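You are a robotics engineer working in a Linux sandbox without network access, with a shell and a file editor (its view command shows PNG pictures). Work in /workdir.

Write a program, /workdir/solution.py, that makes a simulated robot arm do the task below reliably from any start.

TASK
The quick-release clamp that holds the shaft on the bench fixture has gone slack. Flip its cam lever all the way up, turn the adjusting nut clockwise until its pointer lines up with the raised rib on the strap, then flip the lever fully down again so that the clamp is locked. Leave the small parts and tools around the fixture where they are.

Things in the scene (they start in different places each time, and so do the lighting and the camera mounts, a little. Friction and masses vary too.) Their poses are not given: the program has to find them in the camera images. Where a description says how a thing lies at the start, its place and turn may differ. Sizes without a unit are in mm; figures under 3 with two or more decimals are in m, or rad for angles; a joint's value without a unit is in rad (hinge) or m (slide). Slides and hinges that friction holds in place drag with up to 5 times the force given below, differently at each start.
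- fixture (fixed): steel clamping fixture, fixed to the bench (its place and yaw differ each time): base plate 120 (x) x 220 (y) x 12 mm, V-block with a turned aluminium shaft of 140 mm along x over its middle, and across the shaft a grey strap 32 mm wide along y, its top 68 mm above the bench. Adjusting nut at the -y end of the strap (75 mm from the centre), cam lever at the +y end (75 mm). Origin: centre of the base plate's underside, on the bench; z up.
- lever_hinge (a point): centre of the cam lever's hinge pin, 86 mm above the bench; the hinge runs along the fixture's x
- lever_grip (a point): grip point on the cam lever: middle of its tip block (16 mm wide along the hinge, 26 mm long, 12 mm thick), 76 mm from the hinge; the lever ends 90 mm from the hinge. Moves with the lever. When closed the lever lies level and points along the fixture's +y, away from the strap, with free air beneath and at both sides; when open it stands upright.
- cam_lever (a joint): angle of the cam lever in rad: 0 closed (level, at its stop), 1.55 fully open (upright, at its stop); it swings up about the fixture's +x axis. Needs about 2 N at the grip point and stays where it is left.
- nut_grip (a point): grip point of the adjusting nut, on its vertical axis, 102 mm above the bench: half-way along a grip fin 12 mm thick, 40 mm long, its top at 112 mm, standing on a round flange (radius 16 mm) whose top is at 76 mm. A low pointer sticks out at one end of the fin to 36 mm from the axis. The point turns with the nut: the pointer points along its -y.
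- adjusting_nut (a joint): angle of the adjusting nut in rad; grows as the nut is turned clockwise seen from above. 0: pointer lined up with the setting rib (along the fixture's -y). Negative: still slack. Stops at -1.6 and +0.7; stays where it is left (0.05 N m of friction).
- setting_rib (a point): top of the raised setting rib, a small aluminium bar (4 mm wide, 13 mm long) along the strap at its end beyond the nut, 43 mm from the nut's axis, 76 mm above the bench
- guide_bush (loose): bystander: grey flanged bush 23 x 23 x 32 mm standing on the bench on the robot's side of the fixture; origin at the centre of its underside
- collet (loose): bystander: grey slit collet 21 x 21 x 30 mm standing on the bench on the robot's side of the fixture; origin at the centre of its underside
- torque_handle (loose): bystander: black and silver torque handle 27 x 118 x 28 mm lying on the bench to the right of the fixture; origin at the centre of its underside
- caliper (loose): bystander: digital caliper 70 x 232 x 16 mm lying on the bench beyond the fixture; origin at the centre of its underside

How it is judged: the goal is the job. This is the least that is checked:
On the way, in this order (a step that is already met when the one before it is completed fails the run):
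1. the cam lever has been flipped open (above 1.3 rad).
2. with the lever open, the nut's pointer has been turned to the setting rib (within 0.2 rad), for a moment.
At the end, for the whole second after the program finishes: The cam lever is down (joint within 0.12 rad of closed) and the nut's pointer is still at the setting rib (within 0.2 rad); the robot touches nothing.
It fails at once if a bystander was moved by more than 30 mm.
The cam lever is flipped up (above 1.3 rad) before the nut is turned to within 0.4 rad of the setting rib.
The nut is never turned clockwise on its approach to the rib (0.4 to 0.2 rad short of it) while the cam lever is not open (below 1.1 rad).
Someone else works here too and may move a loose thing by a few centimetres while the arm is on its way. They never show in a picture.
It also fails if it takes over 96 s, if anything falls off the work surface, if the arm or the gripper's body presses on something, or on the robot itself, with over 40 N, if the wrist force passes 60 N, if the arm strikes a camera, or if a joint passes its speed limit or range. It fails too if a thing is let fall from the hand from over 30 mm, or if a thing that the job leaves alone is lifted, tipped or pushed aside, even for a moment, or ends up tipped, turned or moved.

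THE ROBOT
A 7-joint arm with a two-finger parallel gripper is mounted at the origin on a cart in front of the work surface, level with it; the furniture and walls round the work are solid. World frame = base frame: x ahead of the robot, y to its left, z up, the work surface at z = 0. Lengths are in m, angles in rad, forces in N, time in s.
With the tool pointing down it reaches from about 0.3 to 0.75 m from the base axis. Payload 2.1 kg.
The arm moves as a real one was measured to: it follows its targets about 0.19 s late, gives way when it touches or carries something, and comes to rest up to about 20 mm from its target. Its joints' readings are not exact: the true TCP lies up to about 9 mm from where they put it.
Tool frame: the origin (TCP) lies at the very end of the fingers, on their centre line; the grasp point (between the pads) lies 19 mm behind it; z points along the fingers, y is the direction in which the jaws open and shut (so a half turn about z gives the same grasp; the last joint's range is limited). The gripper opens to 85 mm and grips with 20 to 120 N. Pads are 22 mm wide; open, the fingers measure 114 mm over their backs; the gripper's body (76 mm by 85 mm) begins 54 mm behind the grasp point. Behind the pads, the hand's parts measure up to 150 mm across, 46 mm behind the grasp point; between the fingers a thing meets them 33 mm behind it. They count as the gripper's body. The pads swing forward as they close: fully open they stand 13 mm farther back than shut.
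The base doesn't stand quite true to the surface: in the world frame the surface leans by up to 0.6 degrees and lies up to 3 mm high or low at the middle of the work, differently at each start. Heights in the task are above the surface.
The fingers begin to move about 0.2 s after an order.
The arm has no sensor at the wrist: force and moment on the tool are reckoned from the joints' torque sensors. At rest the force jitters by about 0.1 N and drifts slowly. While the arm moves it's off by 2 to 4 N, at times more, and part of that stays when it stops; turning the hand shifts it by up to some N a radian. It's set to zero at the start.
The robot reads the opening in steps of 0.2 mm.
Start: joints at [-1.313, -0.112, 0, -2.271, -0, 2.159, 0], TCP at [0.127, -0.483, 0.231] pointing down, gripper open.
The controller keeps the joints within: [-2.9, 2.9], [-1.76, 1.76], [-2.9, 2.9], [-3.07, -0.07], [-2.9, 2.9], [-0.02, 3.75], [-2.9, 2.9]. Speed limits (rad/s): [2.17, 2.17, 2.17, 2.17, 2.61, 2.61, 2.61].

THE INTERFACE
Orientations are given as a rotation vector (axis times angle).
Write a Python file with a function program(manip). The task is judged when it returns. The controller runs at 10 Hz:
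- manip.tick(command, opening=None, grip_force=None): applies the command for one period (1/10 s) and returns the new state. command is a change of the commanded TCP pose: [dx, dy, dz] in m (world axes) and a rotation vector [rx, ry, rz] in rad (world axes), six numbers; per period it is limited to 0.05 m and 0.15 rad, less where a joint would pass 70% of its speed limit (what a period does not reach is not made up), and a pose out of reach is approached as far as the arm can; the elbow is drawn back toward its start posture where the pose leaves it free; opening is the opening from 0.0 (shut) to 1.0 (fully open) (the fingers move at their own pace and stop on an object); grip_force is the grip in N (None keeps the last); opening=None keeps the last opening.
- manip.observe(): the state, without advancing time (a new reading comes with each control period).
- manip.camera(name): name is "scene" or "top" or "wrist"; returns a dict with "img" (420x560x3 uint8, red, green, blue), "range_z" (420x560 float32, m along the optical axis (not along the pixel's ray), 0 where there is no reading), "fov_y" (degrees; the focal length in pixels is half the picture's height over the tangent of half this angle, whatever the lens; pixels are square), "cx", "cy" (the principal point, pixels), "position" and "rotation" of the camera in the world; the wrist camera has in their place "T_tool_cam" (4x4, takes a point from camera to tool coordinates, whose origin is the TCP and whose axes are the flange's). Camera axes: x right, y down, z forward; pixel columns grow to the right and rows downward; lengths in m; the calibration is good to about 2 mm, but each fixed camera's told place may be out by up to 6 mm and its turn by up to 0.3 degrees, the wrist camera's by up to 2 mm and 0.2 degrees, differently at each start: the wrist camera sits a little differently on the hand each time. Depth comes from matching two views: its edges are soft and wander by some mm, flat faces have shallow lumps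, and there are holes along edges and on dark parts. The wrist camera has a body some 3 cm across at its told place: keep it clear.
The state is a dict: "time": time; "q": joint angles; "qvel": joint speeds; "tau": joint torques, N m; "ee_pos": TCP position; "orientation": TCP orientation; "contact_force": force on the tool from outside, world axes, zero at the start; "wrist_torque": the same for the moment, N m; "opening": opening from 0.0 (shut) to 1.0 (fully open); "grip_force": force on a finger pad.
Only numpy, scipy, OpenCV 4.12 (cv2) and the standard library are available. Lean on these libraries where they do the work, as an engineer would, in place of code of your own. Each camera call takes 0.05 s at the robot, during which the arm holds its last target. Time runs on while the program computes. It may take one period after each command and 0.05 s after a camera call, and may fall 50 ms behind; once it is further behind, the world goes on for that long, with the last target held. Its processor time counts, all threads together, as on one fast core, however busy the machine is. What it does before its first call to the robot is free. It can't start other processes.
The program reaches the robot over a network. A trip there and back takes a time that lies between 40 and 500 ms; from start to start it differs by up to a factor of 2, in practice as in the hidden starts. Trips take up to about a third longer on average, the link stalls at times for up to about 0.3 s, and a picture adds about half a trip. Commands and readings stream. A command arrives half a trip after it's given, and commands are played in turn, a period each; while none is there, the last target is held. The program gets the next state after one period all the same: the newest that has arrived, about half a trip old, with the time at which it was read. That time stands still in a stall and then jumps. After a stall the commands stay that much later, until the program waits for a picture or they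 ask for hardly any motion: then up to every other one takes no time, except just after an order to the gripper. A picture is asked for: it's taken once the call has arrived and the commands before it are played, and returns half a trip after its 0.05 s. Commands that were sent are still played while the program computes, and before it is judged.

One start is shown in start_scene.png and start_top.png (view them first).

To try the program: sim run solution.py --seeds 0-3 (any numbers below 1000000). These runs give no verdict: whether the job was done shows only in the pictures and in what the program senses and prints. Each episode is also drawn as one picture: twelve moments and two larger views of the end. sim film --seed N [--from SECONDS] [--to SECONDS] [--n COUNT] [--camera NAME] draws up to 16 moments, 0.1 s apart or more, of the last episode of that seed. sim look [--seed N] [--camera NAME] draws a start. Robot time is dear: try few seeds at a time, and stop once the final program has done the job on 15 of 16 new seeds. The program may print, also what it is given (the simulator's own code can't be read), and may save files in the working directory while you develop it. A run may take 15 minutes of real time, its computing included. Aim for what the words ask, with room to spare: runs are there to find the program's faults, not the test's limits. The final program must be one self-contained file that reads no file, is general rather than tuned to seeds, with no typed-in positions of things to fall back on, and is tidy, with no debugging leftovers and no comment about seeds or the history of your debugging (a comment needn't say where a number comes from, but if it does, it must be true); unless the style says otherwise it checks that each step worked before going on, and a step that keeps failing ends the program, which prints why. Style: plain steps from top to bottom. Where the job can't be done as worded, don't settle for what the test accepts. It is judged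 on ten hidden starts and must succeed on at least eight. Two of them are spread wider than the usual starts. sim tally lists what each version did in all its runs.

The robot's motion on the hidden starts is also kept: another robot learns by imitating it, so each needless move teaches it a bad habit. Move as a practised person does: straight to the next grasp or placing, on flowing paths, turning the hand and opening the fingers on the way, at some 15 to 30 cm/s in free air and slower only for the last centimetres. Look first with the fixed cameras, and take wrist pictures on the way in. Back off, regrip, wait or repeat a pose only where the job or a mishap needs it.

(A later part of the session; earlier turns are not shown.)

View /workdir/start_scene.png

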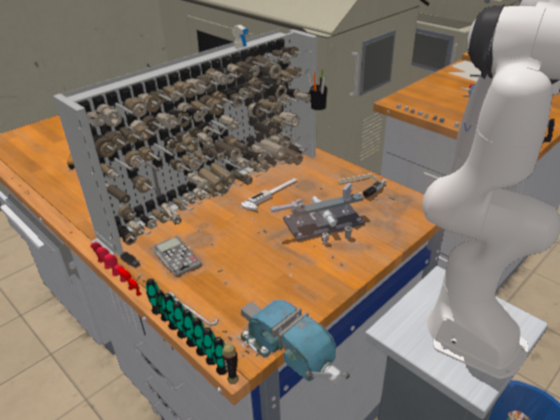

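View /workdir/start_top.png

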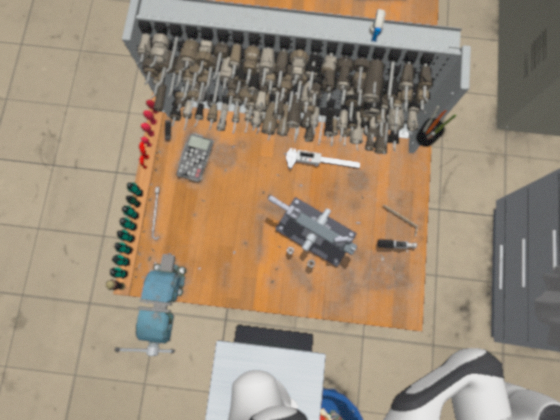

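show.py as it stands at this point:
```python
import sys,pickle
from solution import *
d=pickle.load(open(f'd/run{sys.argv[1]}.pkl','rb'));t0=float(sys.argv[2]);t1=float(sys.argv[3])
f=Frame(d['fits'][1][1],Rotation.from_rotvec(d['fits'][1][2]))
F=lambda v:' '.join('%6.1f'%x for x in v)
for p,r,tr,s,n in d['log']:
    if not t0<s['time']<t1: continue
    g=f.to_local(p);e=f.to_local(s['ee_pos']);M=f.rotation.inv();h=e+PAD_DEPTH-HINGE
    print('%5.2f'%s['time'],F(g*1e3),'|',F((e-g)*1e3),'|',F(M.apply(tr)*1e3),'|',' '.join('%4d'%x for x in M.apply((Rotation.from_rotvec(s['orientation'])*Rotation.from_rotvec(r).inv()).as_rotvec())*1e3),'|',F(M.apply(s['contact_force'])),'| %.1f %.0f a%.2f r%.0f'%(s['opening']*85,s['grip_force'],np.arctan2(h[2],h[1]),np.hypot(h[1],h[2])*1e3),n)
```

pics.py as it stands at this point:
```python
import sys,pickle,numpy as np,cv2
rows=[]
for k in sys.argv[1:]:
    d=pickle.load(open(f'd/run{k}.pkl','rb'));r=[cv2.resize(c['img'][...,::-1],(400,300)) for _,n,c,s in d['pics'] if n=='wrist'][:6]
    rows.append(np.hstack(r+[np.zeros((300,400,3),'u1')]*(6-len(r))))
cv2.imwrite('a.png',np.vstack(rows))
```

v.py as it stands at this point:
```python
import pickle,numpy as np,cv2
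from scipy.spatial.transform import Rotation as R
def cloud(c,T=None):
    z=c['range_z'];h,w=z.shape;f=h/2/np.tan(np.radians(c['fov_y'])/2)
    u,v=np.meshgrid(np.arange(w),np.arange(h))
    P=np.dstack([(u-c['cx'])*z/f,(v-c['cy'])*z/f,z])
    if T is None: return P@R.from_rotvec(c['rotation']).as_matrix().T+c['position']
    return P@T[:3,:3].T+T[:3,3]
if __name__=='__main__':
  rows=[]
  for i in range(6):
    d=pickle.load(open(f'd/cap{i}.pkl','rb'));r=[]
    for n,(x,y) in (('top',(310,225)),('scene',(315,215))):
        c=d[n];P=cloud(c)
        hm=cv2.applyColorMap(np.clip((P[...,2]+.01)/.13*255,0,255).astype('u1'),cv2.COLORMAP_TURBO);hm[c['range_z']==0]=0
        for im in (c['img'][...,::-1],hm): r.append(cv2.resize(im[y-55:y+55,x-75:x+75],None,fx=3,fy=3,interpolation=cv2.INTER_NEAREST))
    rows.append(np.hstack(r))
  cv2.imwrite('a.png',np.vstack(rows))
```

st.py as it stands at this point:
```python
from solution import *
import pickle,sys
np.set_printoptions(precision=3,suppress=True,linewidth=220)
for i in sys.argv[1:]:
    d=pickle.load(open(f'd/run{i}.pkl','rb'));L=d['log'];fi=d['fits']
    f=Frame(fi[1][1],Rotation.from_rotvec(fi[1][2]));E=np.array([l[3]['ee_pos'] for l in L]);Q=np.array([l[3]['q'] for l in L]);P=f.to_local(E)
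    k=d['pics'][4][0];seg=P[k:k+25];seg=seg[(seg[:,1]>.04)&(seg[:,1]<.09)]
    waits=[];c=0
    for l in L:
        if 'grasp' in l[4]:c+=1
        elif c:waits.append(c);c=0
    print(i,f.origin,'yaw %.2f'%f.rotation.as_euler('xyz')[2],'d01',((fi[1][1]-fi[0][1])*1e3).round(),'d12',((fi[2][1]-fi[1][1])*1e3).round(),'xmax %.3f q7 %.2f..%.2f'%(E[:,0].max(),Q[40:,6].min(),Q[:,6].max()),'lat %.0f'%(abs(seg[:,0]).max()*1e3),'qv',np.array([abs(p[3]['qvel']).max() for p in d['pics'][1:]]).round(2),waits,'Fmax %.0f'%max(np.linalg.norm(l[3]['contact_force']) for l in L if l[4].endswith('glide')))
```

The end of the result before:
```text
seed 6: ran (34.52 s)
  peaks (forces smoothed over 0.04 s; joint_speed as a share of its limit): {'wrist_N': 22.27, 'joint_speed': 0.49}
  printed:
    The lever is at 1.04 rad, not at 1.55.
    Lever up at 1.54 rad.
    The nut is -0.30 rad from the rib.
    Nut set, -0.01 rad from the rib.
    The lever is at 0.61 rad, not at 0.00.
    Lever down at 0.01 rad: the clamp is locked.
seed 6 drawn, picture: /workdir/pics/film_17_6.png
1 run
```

```bash
cd /workdir; cat solution.py hook.py > dev.py; sim run dev.py --seeds 100-107 | grep -v drawn; python3 st.py $(seq 7 14)
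```

```text
seed 100: ran (22.79 s, 0.05 s of it while the program computed)
  peaks (forces smoothed over 0.04 s; joint_speed as a share of its limit): {'wrist_N': 21.38, 'joint_speed': 0.51}
  printed:
    Lever up at 1.53 rad.
    Nut set, -0.01 rad from the rib.
    Lever down at 0.01 rad: the clamp is locked.
    log 10
seed 101: ran (24.44 s, 0.07 s of it while the program computed)
  peaks (forces smoothed over 0.04 s; joint_speed as a share of its limit): {'wrist_N': 23.07, 'joint_speed': 0.53}
  printed:
    Lever up at 1.49 rad.
    Nut set, -0.01 rad from the rib.
    Lever down at 0.02 rad: the clamp is locked.
    log 9
seed 102: ran (24.67 s, 0.08 s of it while the program computed)
  peaks (forces smoothed over 0.04 s; joint_speed as a share of its limit): {'wrist_N': 23.11, 'joint_speed': 0.51}
  printed:
    Lever up at 1.54 rad.
    Nut set, 0.01 rad from the rib.
    Lever down at 0.01 rad: the clamp is locked.
    log 8
seed 103: ran (23.27 s, 0.05 s of it while the program computed)
  peaks (forces smoothed over 0.04 s; joint_speed as a share of its limit): {'wrist_N': 29.01, 'joint_speed': 0.54}
  printed:
    Lever up at 1.54 rad.
    Nut set, -0.00 rad from the rib.
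    Lever down at 0.01 rad: the clamp is locked.
    log 7
seed 104: ran (23.24 s, 0.08 s of it while the program computed)
  peaks (forces smoothed over 0.04 s; joint_speed as a share of its limit): {'wrist_N': 16.98, 'joint_speed': 0.53}
  printed:
    Lever up at 1.53 rad.
    Nut set, -0.02 rad from the rib.
    Lever down at 0.01 rad: the clamp is locked.
    log 11
seed 105: ran (24.33 s, 0.08 s of it while the program computed)
  peaks (forces smoothed over 0.04 s; joint_speed as a share of its limit): {'wrist_N': 25.31, 'joint_speed': 0.51}
  printed:
    Lever up at 1.55 rad.
    Nut set, -0.01 rad from the rib.
    Lever down at 0.01 rad: the clamp is locked.
    log 14
seed 106: ran (24.15 s, 0.07 s of it while the program computed)
  peaks (forces smoothed over 0.04 s; joint_speed as a share of its limit): {'wrist_N': 22.15, 'joint_speed': 0.49}
  printed:
    Lever up at 1.50 rad.
    Nut set, -0.00 rad from the rib.
    Lever down at 0.04 rad: the clamp is locked.
    log 13
seed 107: ran (23.67 s, 0.08 s of it while the program computed)
  peaks (forces smoothed over 0.04 s; joint_speed as a share of its limit): {'wrist_N': 20.24, 'joint_speed': 0.5}
  printed:
    Lever up at 1.56 rad.
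    Nut set, 0.00 rad from the rib.
    Lever down at 0.01 rad: the clamp is locked.
    log 12
8 run
7 [ 0.522 -0.155  0.   ] yaw -0.24 d01 [  4. -17.  14.] d12 [-0. -1. -1.] xmax 0.561 q7 0.18..1.89 lat 2 qv [0.15 0.02 0.04 0.01 0.01] [10, 7, 9] Fmax 5
8 [ 0.551 -0.106 -0.002] yaw -0.61 d01 [ 3. -8. -5.] d12 [-4. -1.  1.] xmax 0.643 q7 0.68..2.29 lat 7 qv [0.15 0.01 0.01 0.01 0.01] [15, 10, 11] Fmax 3
9 [0.631 0.069 0.004] yaw 0.49 d01 [12. -4.  7.] d12 [-3.  2. -3.] xmax 0.666 q7 0.15..1.55 lat 9 qv [0.04 0.02 0.03 0.01 0.02] [8, 8, 19] Fmax 6
10 [ 0.568 -0.1    0.002] yaw -0.38 d01 [8. 4. 8.] d12 [-3. -1.  0.] xmax 0.629 q7 1.10..2.10 lat 6 qv [0.15 0.01 0.02 0.   0.02] [12, 9, 11] Fmax 4
11 [ 0.594 -0.071  0.002] yaw -0.42 d01 [16. -6.  3.] d12 [-2. -0. -1.] xmax 0.660 q7 0.69..2.17 lat 7 qv [0.14 0.03 0.03 0.01 0.01] [11, 9, 10] Fmax 4
12 [0.54  0.062 0.   ] yaw -0.05 d01 [7. 6. 0.] d12 [-2. -4.  1.] xmax 0.550 q7 0.99..2.10 lat 5 qv [0.2  0.02 0.03 0.01 0.02] [11, 9, 12] Fmax 5
13 [ 0.658 -0.115  0.004] yaw 0.26 d01 [ 7. -4.  7.] d12 [ 1.  3. -2.] xmax 0.684 q7 0.01..1.43 lat 6 qv [0.04 0.01 0.04 0.03 0.  ] [11, 8, 16] Fmax 4
14 [ 0.58  -0.038  0.006] yaw 0.13 d01 [  6. -11.  -0.] d12 [-2. -1. -1.] xmax 0.593 q7 0.45..1.72 lat 5 qv [0.17 0.   0.02 0.   0.01] [14, 8, 14] Fmax 4
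```

```bash
cd /workdir; python3 show.py 13 4.5 100 | grep -E 'lever' | sed 's/reset_clamp.//;s/flip_lever.//'; python3 show.py 9 4.5 100 | grep -E 'swing' | awk '{printf "%s(%s) ", $(NF-2), int(sqrt($(NF-7)^2+$(NF-6)^2))}'; python3 pics.py 9 13 8 11
cat > rk.py <<'E'
from v import *
for i in (7,9,11,13):
    d=pickle.load(open(f'd/run{i}.pkl','rb'));c=d['pics'][0][2];P=cloud(c)[c['range_z']>0]
    print([ [round(float(np.percentile(P[(P[:,0]>.70)&(P[:,2]>z)&(P[:,2]<z+.15)&(abs(P[:,1]-y)<.05),0],3)),3) for y in (-.25,-.15,-.05,.05,.15,.25)] for z in (.11,.26)])
E
python3 rk.py
```

View /workdir/a.png

```bash
cd /workdir; cp $(ls -t pics/film_*_106.png | head -1) b.png
```

View /workdir/b.png

```text
 5.16    0.0  151.0   67.6 |   -2.8   -4.7   -1.2 |    2.8   -3.1   -0.9 |   12   21   12 |   -0.2    0.2    1.9 | 51.0 0 a-0.01 r71 grasp/hold
 5.26    0.0  151.0   67.6 |   -3.1   -5.6   -4.0 |    3.6   -1.5   -0.0 |   10   22   12 |   -0.8    1.3    1.5 | 51.0 0 a-0.05 r70 grasp/hold
 5.36    0.0  151.0   67.6 |   -2.7   -5.1   -4.2 |    4.2   -0.3    1.5 |    7   22   14 |   -0.8    1.2    2.0 | 51.0 0 a-0.05 r71 grasp/hold
 5.45    0.0  151.0   67.6 |   -2.3   -3.8   -4.4 |    4.6    0.5    2.3 |    5   22   17 |   -1.1   -0.2    1.4 | 51.0 0 a-0.05 r72 grasp/hold
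 5.56    0.0  151.0   67.6 |   -1.8   -1.9   -4.6 |    4.8    0.6    3.1 |    2   22   20 |   -1.3   -0.7    1.0 | 51.0 0 a-0.05 r74 grasp/hold
 5.64    0.0  151.0   67.6 |   -1.5   -0.8   -4.6 |    5.0    0.3    4.0 |    0   22   21 |   -1.0   -0.6    0.9 | 51.0 0 a-0.05 r75 grasp/hold
 5.76    0.0  151.0   67.6 |   -0.8   -0.1   -4.4 |    5.1    0.0    4.8 |   -2   22   22 |   -0.9    0.3    1.1 | 51.0 0 a-0.05 r76 grasp/hold
 5.86    0.0  151.0   67.6 |   -0.1   -0.1   -4.0 |    5.0   -0.2    5.4 |   -3   21   21 |   -0.9   -0.2    1.8 | 51.0 0 a-0.05 r76 grasp/hold
 5.95    0.0  151.0   67.6 |    0.4   -0.6   -3.6 |    5.0   -0.2    5.4 |   -3   21   19 |   -1.0   -0.4    1.6 | 41.6 0 a-0.04 r75 grasp/hold
 6.05    0.0  151.0   67.6 |    0.9   -1.1   -3.0 |    5.0   -0.2    5.4 |   -4   20   16 |   -1.0   -0.6    1.3 | 26.7 0 a-0.03 r75 grasp/hold
 6.15    0.0  151.0   67.6 |    1.4   -1.4   -2.4 |    5.0   -0.2    5.4 |   -4   18   13 |   -1.2   -1.6    0.2 | 15.3 41 a-0.02 r75 grasp/hold
 6.26   -0.0  150.3   77.3 |    1.4   -0.7  -12.1 |    5.0   -0.2    5.4 |   -5   18   11 |   -0.9   -0.8    0.9 | 15.3 41 a-0.02 r75 swing_lever
 6.35    0.0  147.7   89.2 |    1.4    1.9  -24.0 |    5.0   -0.2    5.4 |   -5   18   10 |   -0.5   -1.1    0.8 | 15.3 41 a-0.02 r75 swing_lever
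 6.46    0.0  143.2  100.5 |    1.5    6.3  -34.9 |    5.0   -0.2    5.4 |   -6   18    8 |   -1.0   -0.5   -2.3 | 15.3 41 a-0.02 r75 swing_lever
 6.56   -0.0  137.8  111.3 |    1.7   11.6  -44.0 |    5.0   -0.2    5.4 |   -5   17    4 |   -2.0    0.1   -7.3 | 15.3 40 a0.01 r74 swing_lever
 6.66   -0.0  131.9  122.0 |    1.7   17.1  -51.2 |    5.0   -0.2    5.4 |   -2   16    2 |   -1.8    1.8   -8.5 | 15.3 40 a0.05 r74 swing_lever
 6.76   -0.0  125.0  132.0 |    1.8   23.0  -54.2 |    5.0   -0.2    5.4 |    0   16    0 |   -0.7    3.5   -8.1 | 15.3 40 a0.15 r74 swing_lever
 6.86   -0.0  115.6  140.4 |    1.8   29.1  -51.8 |    5.0   -0.2    5.4 |    1   17    0 |   -1.8    2.7   -6.7 | 15.3 41 a0.30 r73 swing_lever
 6.96    0.0  106.8  146.6 |    1.9   32.0  -45.7 |    5.0   -0.2    5.4 |   -1   16    1 |   -0.7    2.4   -8.5 | 15.3 42 a0.49 r72 swing_lever
 7.05    0.0   99.0  149.9 |    1.9   32.2  -38.7 |    5.0   -0.2    5.4 |   -4   15    2 |   -1.4    1.8   -9.0 | 15.3 43 a0.67 r72 swing_lever
 7.16   -0.0   92.9  151.0 |    2.0   29.0  -30.8 |    5.0   -0.2    5.4 |   -5   14    2 |   -1.4    2.9   -8.7 | 15.3 44 a0.85 r71 swing_lever
 7.26   -0.0   88.1  150.0 |    2.0   26.7  -24.6 |    5.0   -0.2    5.4 |   -3   13    2 |   -1.3    4.9   -8.7 | 15.3 45 a0.97 r71 swing_lever
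 7.36   -0.0   83.2  148.1 |    2.0   26.3  -19.7 |    5.0   -0.2    5.4 |    0   14    3 |   -2.0    6.8   -8.8 | 15.3 46 a1.06 r70 swing_lever
 7.46   -0.0   79.3  147.3 |    2.0   26.5  -17.0 |    5.0   -0.2    5.4 |    1   14    3 |   -1.9    7.2   -8.3 | 15.3 47 a1.12 r70 swing_lever
 7.56    0.0   75.8  147.0 |    2.0   27.3  -15.6 |    5.0   -0.2    5.4 |    3   13    3 |   -2.0    8.8   -7.1 | 15.3 47 a1.16 r70 swing_lever
 7.66    0.0   72.5  147.0 |    2.0   28.3  -14.7 |    5.0   -0.2    5.4 |    4   12    3 |   -1.8    8.2   -5.7 | 15.3 47 a1.19 r70 swing_lever
 7.76   -0.0   69.2  146.9 |    1.9   29.0  -13.8 |    5.0   -0.2    5.4 |    5   11    2 |   -0.3    8.4   -5.8 | 15.3 47 a1.23 r70 swing_lever
 7.85   -0.0   65.8  146.7 |    1.9   29.8  -12.7 |    5.0   -0.2    5.4 |    5   10    2 |   -0.3    7.6   -6.1 | 15.3 47 a1.27 r70 swing_lever
 7.96    0.0   62.5  146.3 |    1.9   30.1  -11.5 |    5.0   -0.2    5.4 |    6    8    1 |    1.0    8.5   -7.3 | 15.3 47 a1.32 r70 swing_lever
 8.06   -0.0   59.2  145.6 |    1.9   30.6  -10.1 |    5.0   -0.2    5.4 |    6    6    1 |    0.2    7.7   -6.2 | 15.3 47 a1.36 r70 swing_lever
 8.16   -0.0   55.9  145.0 |    1.9   31.4   -8.9 |    5.0   -0.2    5.4 |    6    6    0 |    0.7    8.0   -5.8 | 15.3 47 a1.39 r70 swing_lever
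 8.25    0.0   52.6  144.2 |    1.9   32.3   -7.8 |    5.0   -0.2    5.4 |    7    5    0 |    0.9    8.4   -5.0 | 15.3 47 a1.43 r70 swing_lever
 8.35    0.0   49.4  143.5 |    1.9   32.9   -6.8 |    5.0   -0.2    5.4 |    7    5    0 |    0.2    9.1   -4.6 | 15.3 47 a1.47 r70 swing_lever
 8.46   -0.0   46.2  143.6 |    1.9   33.1   -6.5 |    5.0   -0.2    5.4 |    8    5    0 |    0.0    9.4   -3.4 | 15.3 48 a1.51 r70 swing_lever
 8.56   -0.0   43.0  143.7 |    1.8   33.4   -6.4 |    5.0   -0.2    5.4 |    8    5    0 |   -0.1    9.1   -2.9 | 15.3 48 a1.55 r70 swing_lever
 8.66   -0.0   39.8  143.7 |    1.8   33.8   -6.4 |    5.0   -0.2    5.4 |    9    5    0 |   -1.0    9.2   -3.6 | 15.3 48 a1.59 r70 swing_lever
 8.76   -0.0   36.7  142.3 |    1.8   35.4   -4.9 |    5.0   -0.2    5.4 |   12    6    0 |   -1.4   11.0   -3.5 | 15.3 48 a1.61 r70 swing_lever
 8.85   -0.0   33.5  141.3 |    1.8   38.5   -4.1 |    5.0   -0.2    5.4 |   15    7    0 |   -2.8   11.7   -2.7 | 15.3 48 a1.61 r70 swing_lever
 8.95   -0.0   30.3  141.2 |    1.8   41.7   -4.0 |    5.0   -0.2    5.4 |   17    8    0 |   -2.7   13.0   -2.2 | 15.3 48 a1.61 r70 swing_lever
 9.05   -0.0   27.1  141.0 |    1.7   44.8   -3.8 |    5.0   -0.2    5.4 |   20    9    0 |   -3.3   14.2   -1.5 | 15.3 48 a1.61 r70 swing_lever
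 9.16    0.9   49.5  139.1 |    0.9   22.3   -1.9 |    5.0   -0.2    5.4 |    3    0    0 |   -3.5   16.1   -0.8 | 15.3 48 a1.62 r70 release
 9.26    1.7   71.9  137.2 |   -0.0   -0.1   -0.1 |    5.0   -0.2    5.4 |    6    1    0 |   -3.6   16.9   -0.8 | 15.3 48 a1.62 r70 release
 9.36    1.7   71.9  137.2 |   -0.1    0.4   -0.1 |    5.0   -0.2    5.4 |    9    3    0 |   -2.8   10.3   -0.7 | 15.3 49 a1.61 r70 release
 9.46    1.7   71.9  137.2 |    0.2    1.3   -0.1 |    5.0   -0.2    5.4 |    9    3    1 |   -6.3    0.6   -0.2 | 15.3 49 a1.60 r70 release
17.23    0.0   80.0  142.8 |   -6.1   -7.1   -1.4 |   -6.5   -3.2    4.5 |   12   20   16 |    1.3    0.5    0.5 | 68.1 0 a1.60 r74 grasp/hold
17.32    0.0   80.0  142.8 |   -6.4   -4.2   -0.4 |   -5.1   -3.2    4.4 |   12   20   15 |    0.4    0.1    0.5 | 68.1 0 a1.56 r75 grasp/hold
17.43    0.0   80.0  142.8 |   -6.3   -4.0   -0.1 |   -3.9   -3.2    4.1 |   12   19   14 |    0.5   -0.8    0.3 | 68.1 0 a1.56 r76 grasp/hold
17.53    0.0   80.0  142.8 |   -6.3   -4.0   -0.1 |   -2.9   -2.7    4.0 |   12   19   14 |    0.4   -0.7    0.3 | 68.1 0 a1.56 r76 grasp/hold
17.63    0.0   80.0  142.8 |   -6.2   -4.0   -0.1 |   -1.9   -1.2    4.1 |   12   19   13 |    0.1   -0.6    0.6 | 68.1 0 a1.56 r76 grasp/hold
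17.73    0.0   80.0  142.8 |   -6.2   -3.9   -0.1 |   -0.8   -0.4    4.1 |   12   19   13 |    0.3   -0.7    0.6 | 68.1 0 a1.56 r76 grasp/hold
17.83    0.0   80.0  142.8 |   -5.9   -3.2   -0.1 |    0.2    0.2    4.1 |   12   19   13 |    0.2   -0.6    0.8 | 68.1 0 a1.55 r76 grasp/hold
17.93    0.0   80.0  142.8 |   -5.6   -2.1   -0.1 |    1.1    0.6    4.1 |   12   19   13 |    0.1   -0.8    0.8 | 68.1 0 a1.53 r76 grasp/hold
18.02    0.0   80.0  142.8 |   -5.2   -1.0   -0.1 |    2.0    0.5    4.1 |   12   19   13 |    0.2   -0.2    0.5 | 68.1 0 a1.52 r76 grasp/hold
18.12    0.0   80.0  142.8 |   -4.8   -0.1   -0.0 |    2.7    0.3    4.1 |   12   19   13 |    0.1    0.0    1.4 | 68.1 0 a1.51 r76 grasp/hold
18.23    0.0   80.0  142.8 |   -4.6    0.6   -0.0 |    3.4   -0.0    4.1 |   12   19   13 |   -0.2    0.1    0.9 | 68.1 0 a1.50 r76 grasp/hold
18.32    0.0   80.0  142.8 |   -4.5    0.9   -0.0 |    4.1   -0.3    4.1 |   12   18   13 |   -0.2    0.4    1.1 | 68.1 0 a1.49 r76 grasp/hold
18.43    0.0   80.0  142.8 |   -4.3    0.8    0.1 |    4.1   -0.3    4.1 |   12   18   13 |   -0.1    0.6    0.8 | 59.9 0 a1.49 r76 grasp/hold
18.53    0.0   80.0  142.8 |   -4.0    0.7    0.5 |    4.1   -0.3    4.1 |   12   17   13 |   -0.2    0.4    0.9 | 45.0 0 a1.50 r77 grasp/hold
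18.63    0.0   80.0  142.8 |   -3.6    0.6    0.9 |    4.1   -0.3    4.1 |   11   17   13 |   -0.3   -0.2    0.9 | 29.9 0 a1.50 r77 grasp/hold
18.73    0.0   80.0  142.8 |    1.9    0.6    1.5 |    4.1   -0.3    4.1 |    7    1   14 |    1.3   -1.6    7.6 | 15.3 36 a1.50 r78 grasp/hold
18.83    0.0   92.5  141.0 |    2.1  -12.0    3.5 |    4.1   -0.3    4.1 |    6    1   13 |   -4.8    1.6    3.6 | 15.3 40 a1.50 r78 swing_lever
18.93   -0.0  104.1  137.2 |    2.1  -23.5    7.3 |    4.1   -0.3    4.1 |    6    1   13 |   -4.6    1.8    3.6 | 15.3 40 a1.50 r78 swing_lever
19.03    0.0  114.9  131.7 |    2.2  -34.1   12.8 |    4.1   -0.3    4.1 |    5    2   12 |   -5.5   -1.7    4.3 | 15.3 40 a1.50 r78 swing_lever
19.10    0.0  125.2  125.3 |    2.3  -43.6   19.1 |    4.1   -0.3    4.1 |    2    3   11 |   -6.7   -4.2    7.0 | 15.3 40 a1.49 r78 swing_lever
19.10   -0.0  135.4  118.7 |    2.3  -53.8   25.7 |    4.1   -0.3    4.1 |    2    3   11 |   -6.7   -4.2    7.0 | 15.3 40 a1.49 r78 swing_lever
19.33   -0.0  145.7  112.2 |    2.2  -56.6   31.5 |    4.1   -0.3    4.1 |  -15   11    7 |   -6.2   -7.2    9.9 | 15.3 41 a1.39 r78 swing_lever
19.43   -0.0  153.5  102.1 |    2.2  -56.8   40.2 |    4.1   -0.3    4.1 |  -17   13    7 |   -6.0   -6.9    9.4 | 15.3 42 a1.29 r78 swing_lever
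19.53   -0.0  160.6   93.6 |    2.2  -56.1   46.7 |    4.1   -0.3    4.1 |  -17   13    7 |   -7.0   -7.5   11.7 | 15.3 42 a1.19 r79 swing_lever
19.63    0.0  166.1   85.4 |    2.2  -51.4   50.8 |    4.1   -0.3    4.1 |  -15   13    8 |   -6.5   -7.2   10.1 | 15.3 42 a1.05 r80 swing_lever
19.73   -0.0  169.0   77.6 |    2.1  -42.7   52.1 |    4.1   -0.3    4.1 |  -14   10   10 |   -4.9   -7.0    8.2 | 15.3 41 a0.89 r81 swing_lever
19.82   -0.0  169.3   70.8 |    2.1  -33.0   50.9 |    4.1   -0.3    4.1 |  -14    7   12 |   -2.0   -6.8    8.3 | 15.3 41 a0.73 r82 swing_lever
19.93   -0.0  168.0   65.9 |    2.0  -22.3   45.2 |    4.1   -0.3    4.1 |  -13    7   13 |   -1.3   -3.3    6.8 | 15.3 40 a0.56 r83 swing_lever
20.02   -0.0  162.4   59.0 |    1.9  -10.9   43.4 |    4.1   -0.3    4.1 |  -12    8   13 |   -1.2   -4.1    6.9 | 15.3 40 a0.43 r84 swing_lever
20.13    0.0  158.8   54.2 |    1.8   -3.0   39.1 |    4.1   -0.3    4.1 |  -11    9   13 |   -2.6   -4.4    7.5 | 15.3 40 a0.31 r85 swing_lever
20.23    0.0  155.6   50.1 |    1.7    2.5   36.6 |    4.1   -0.3    4.1 |  -10   11   14 |   -2.0   -1.8    7.4 | 15.3 40 a0.23 r85 swing_lever
20.33    0.0  153.6   46.6 |    1.6    5.8   34.8 |    4.1   -0.3    4.1 |   -9   13   15 |   -2.0    1.6    8.2 | 15.3 40 a0.17 r86 swing_lever
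20.43   -0.0  152.1   43.3 |    1.4    8.2   33.3 |    4.1   -0.3    4.1 |   -8   14   16 |   -2.5    3.7    8.8 | 15.3 40 a0.11 r86 swing_lever
20.52   -0.0  151.0   40.0 |    1.4    9.8   32.2 |    4.1   -0.3    4.1 |   -7   15   17 |   -1.7    4.6    9.0 | 15.3 41 a0.06 r86 swing_lever
20.63   -0.0  151.0   36.8 |    1.3   10.1   30.7 |    4.1   -0.3    4.1 |   -6   15   17 |   -1.1    5.1    7.7 | 15.3 41 a0.01 r86 swing_lever
20.73   -0.0  151.0   33.7 |    1.4   10.3   30.2 |    4.1   -0.3    4.1 |   -6   15   17 |   -5.9    5.3   23.6 | 15.3 43 a-0.04 r86 swing_lever
20.83    0.0  149.7   30.5 |    1.5   11.6   33.7 |    4.1   -0.3    4.1 |   -6   15   16 |   -5.9    5.9   16.1 | 15.3 42 a-0.03 r86 swing_lever
20.93    0.0  149.7   27.3 |    1.4   11.5   36.8 |    4.1   -0.3    4.1 |   -6   15   16 |   -5.6    5.7   15.8 | 15.3 42 a-0.03 r86 swing_lever
21.02   -0.0  149.6   24.1 |    1.4   11.7   40.0 |    4.1   -0.3    4.1 |   -6   15   16 |   -5.3    5.9   16.7 | 15.3 42 a-0.03 r86 swing_lever
21.13    0.7  155.4   44.1 |    0.6    5.8   19.9 |    4.1   -0.3    4.1 |    0    0    0 |   -5.2    6.2   18.3 | 15.3 42 a-0.04 r86 release
21.23    1.4  161.3   64.1 |   -0.1    0.0   -0.2 |    4.1   -0.3    4.1 |    0    0    0 |   -5.6    6.1   19.9 | 15.3 42 a-0.04 r86 release
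21.32    1.4  161.3   64.1 |   -0.1    0.0   -0.3 |    4.1   -0.3    4.1 |    0    0    0 |   -5.8    6.2   21.7 | 15.3 43 a-0.04 r86 release
21.43    1.4  161.3   64.1 |    0.1    0.1    0.1 |    4.1   -0.3    4.1 |    0    0    0 |   -5.4    3.6   14.7 | 15.3 42 a-0.03 r86 release
a-0.04(0) a-0.04(0) a-0.03(2) a-0.02(3) a0.00(8) a0.06(9) a0.18(9) a0.34(9) a0.53(9) a0.72(11) a0.91(12) a1.03(13) a1.13(12) a1.19(11) a1.25(9) a1.29(9) a1.33(9) a1.37(8) a1.41(9) a1.46(9) a1.50(10) a1.54(10) a1.58(10) a1.59(11) a1.59(12) a1.59(13) a1.49(4) a1.49(4) a1.49(3) a1.47(7) a1.45(10) a1.41(12) a1.32(14) a1.18(12) a0.99(10) a0.78(9) a0.61(8) a0.45(8) a0.32(8) a0.23(8) a0.15(11) a0.10(12) a0.04(12) a-0.00(11) a-0.05(16) a-0.05(16) a-0.05(17) a-0.05(18) [[0.773, 0.773, 0.774, 0.77, 0.772, 0.801], [0.78, 0.766, 0.777, 0.794, 0.783, 0.802]]
[[0.782, 0.768, 0.768, 0.766, 0.775, 0.794], [0.771, 0.762, 0.776, 0.787, 0.776, 0.794]]
[[0.773, 0.764, 0.762, 0.758, 0.771, 0.786], [0.771, 0.76, 0.773, 0.781, 0.775, 0.792]]
[[0.778, 0.767, 0.761, 0.763, 0.775, 0.798], [0.769, 0.76, 0.772, 0.775, 0.775, 0.797]]
```

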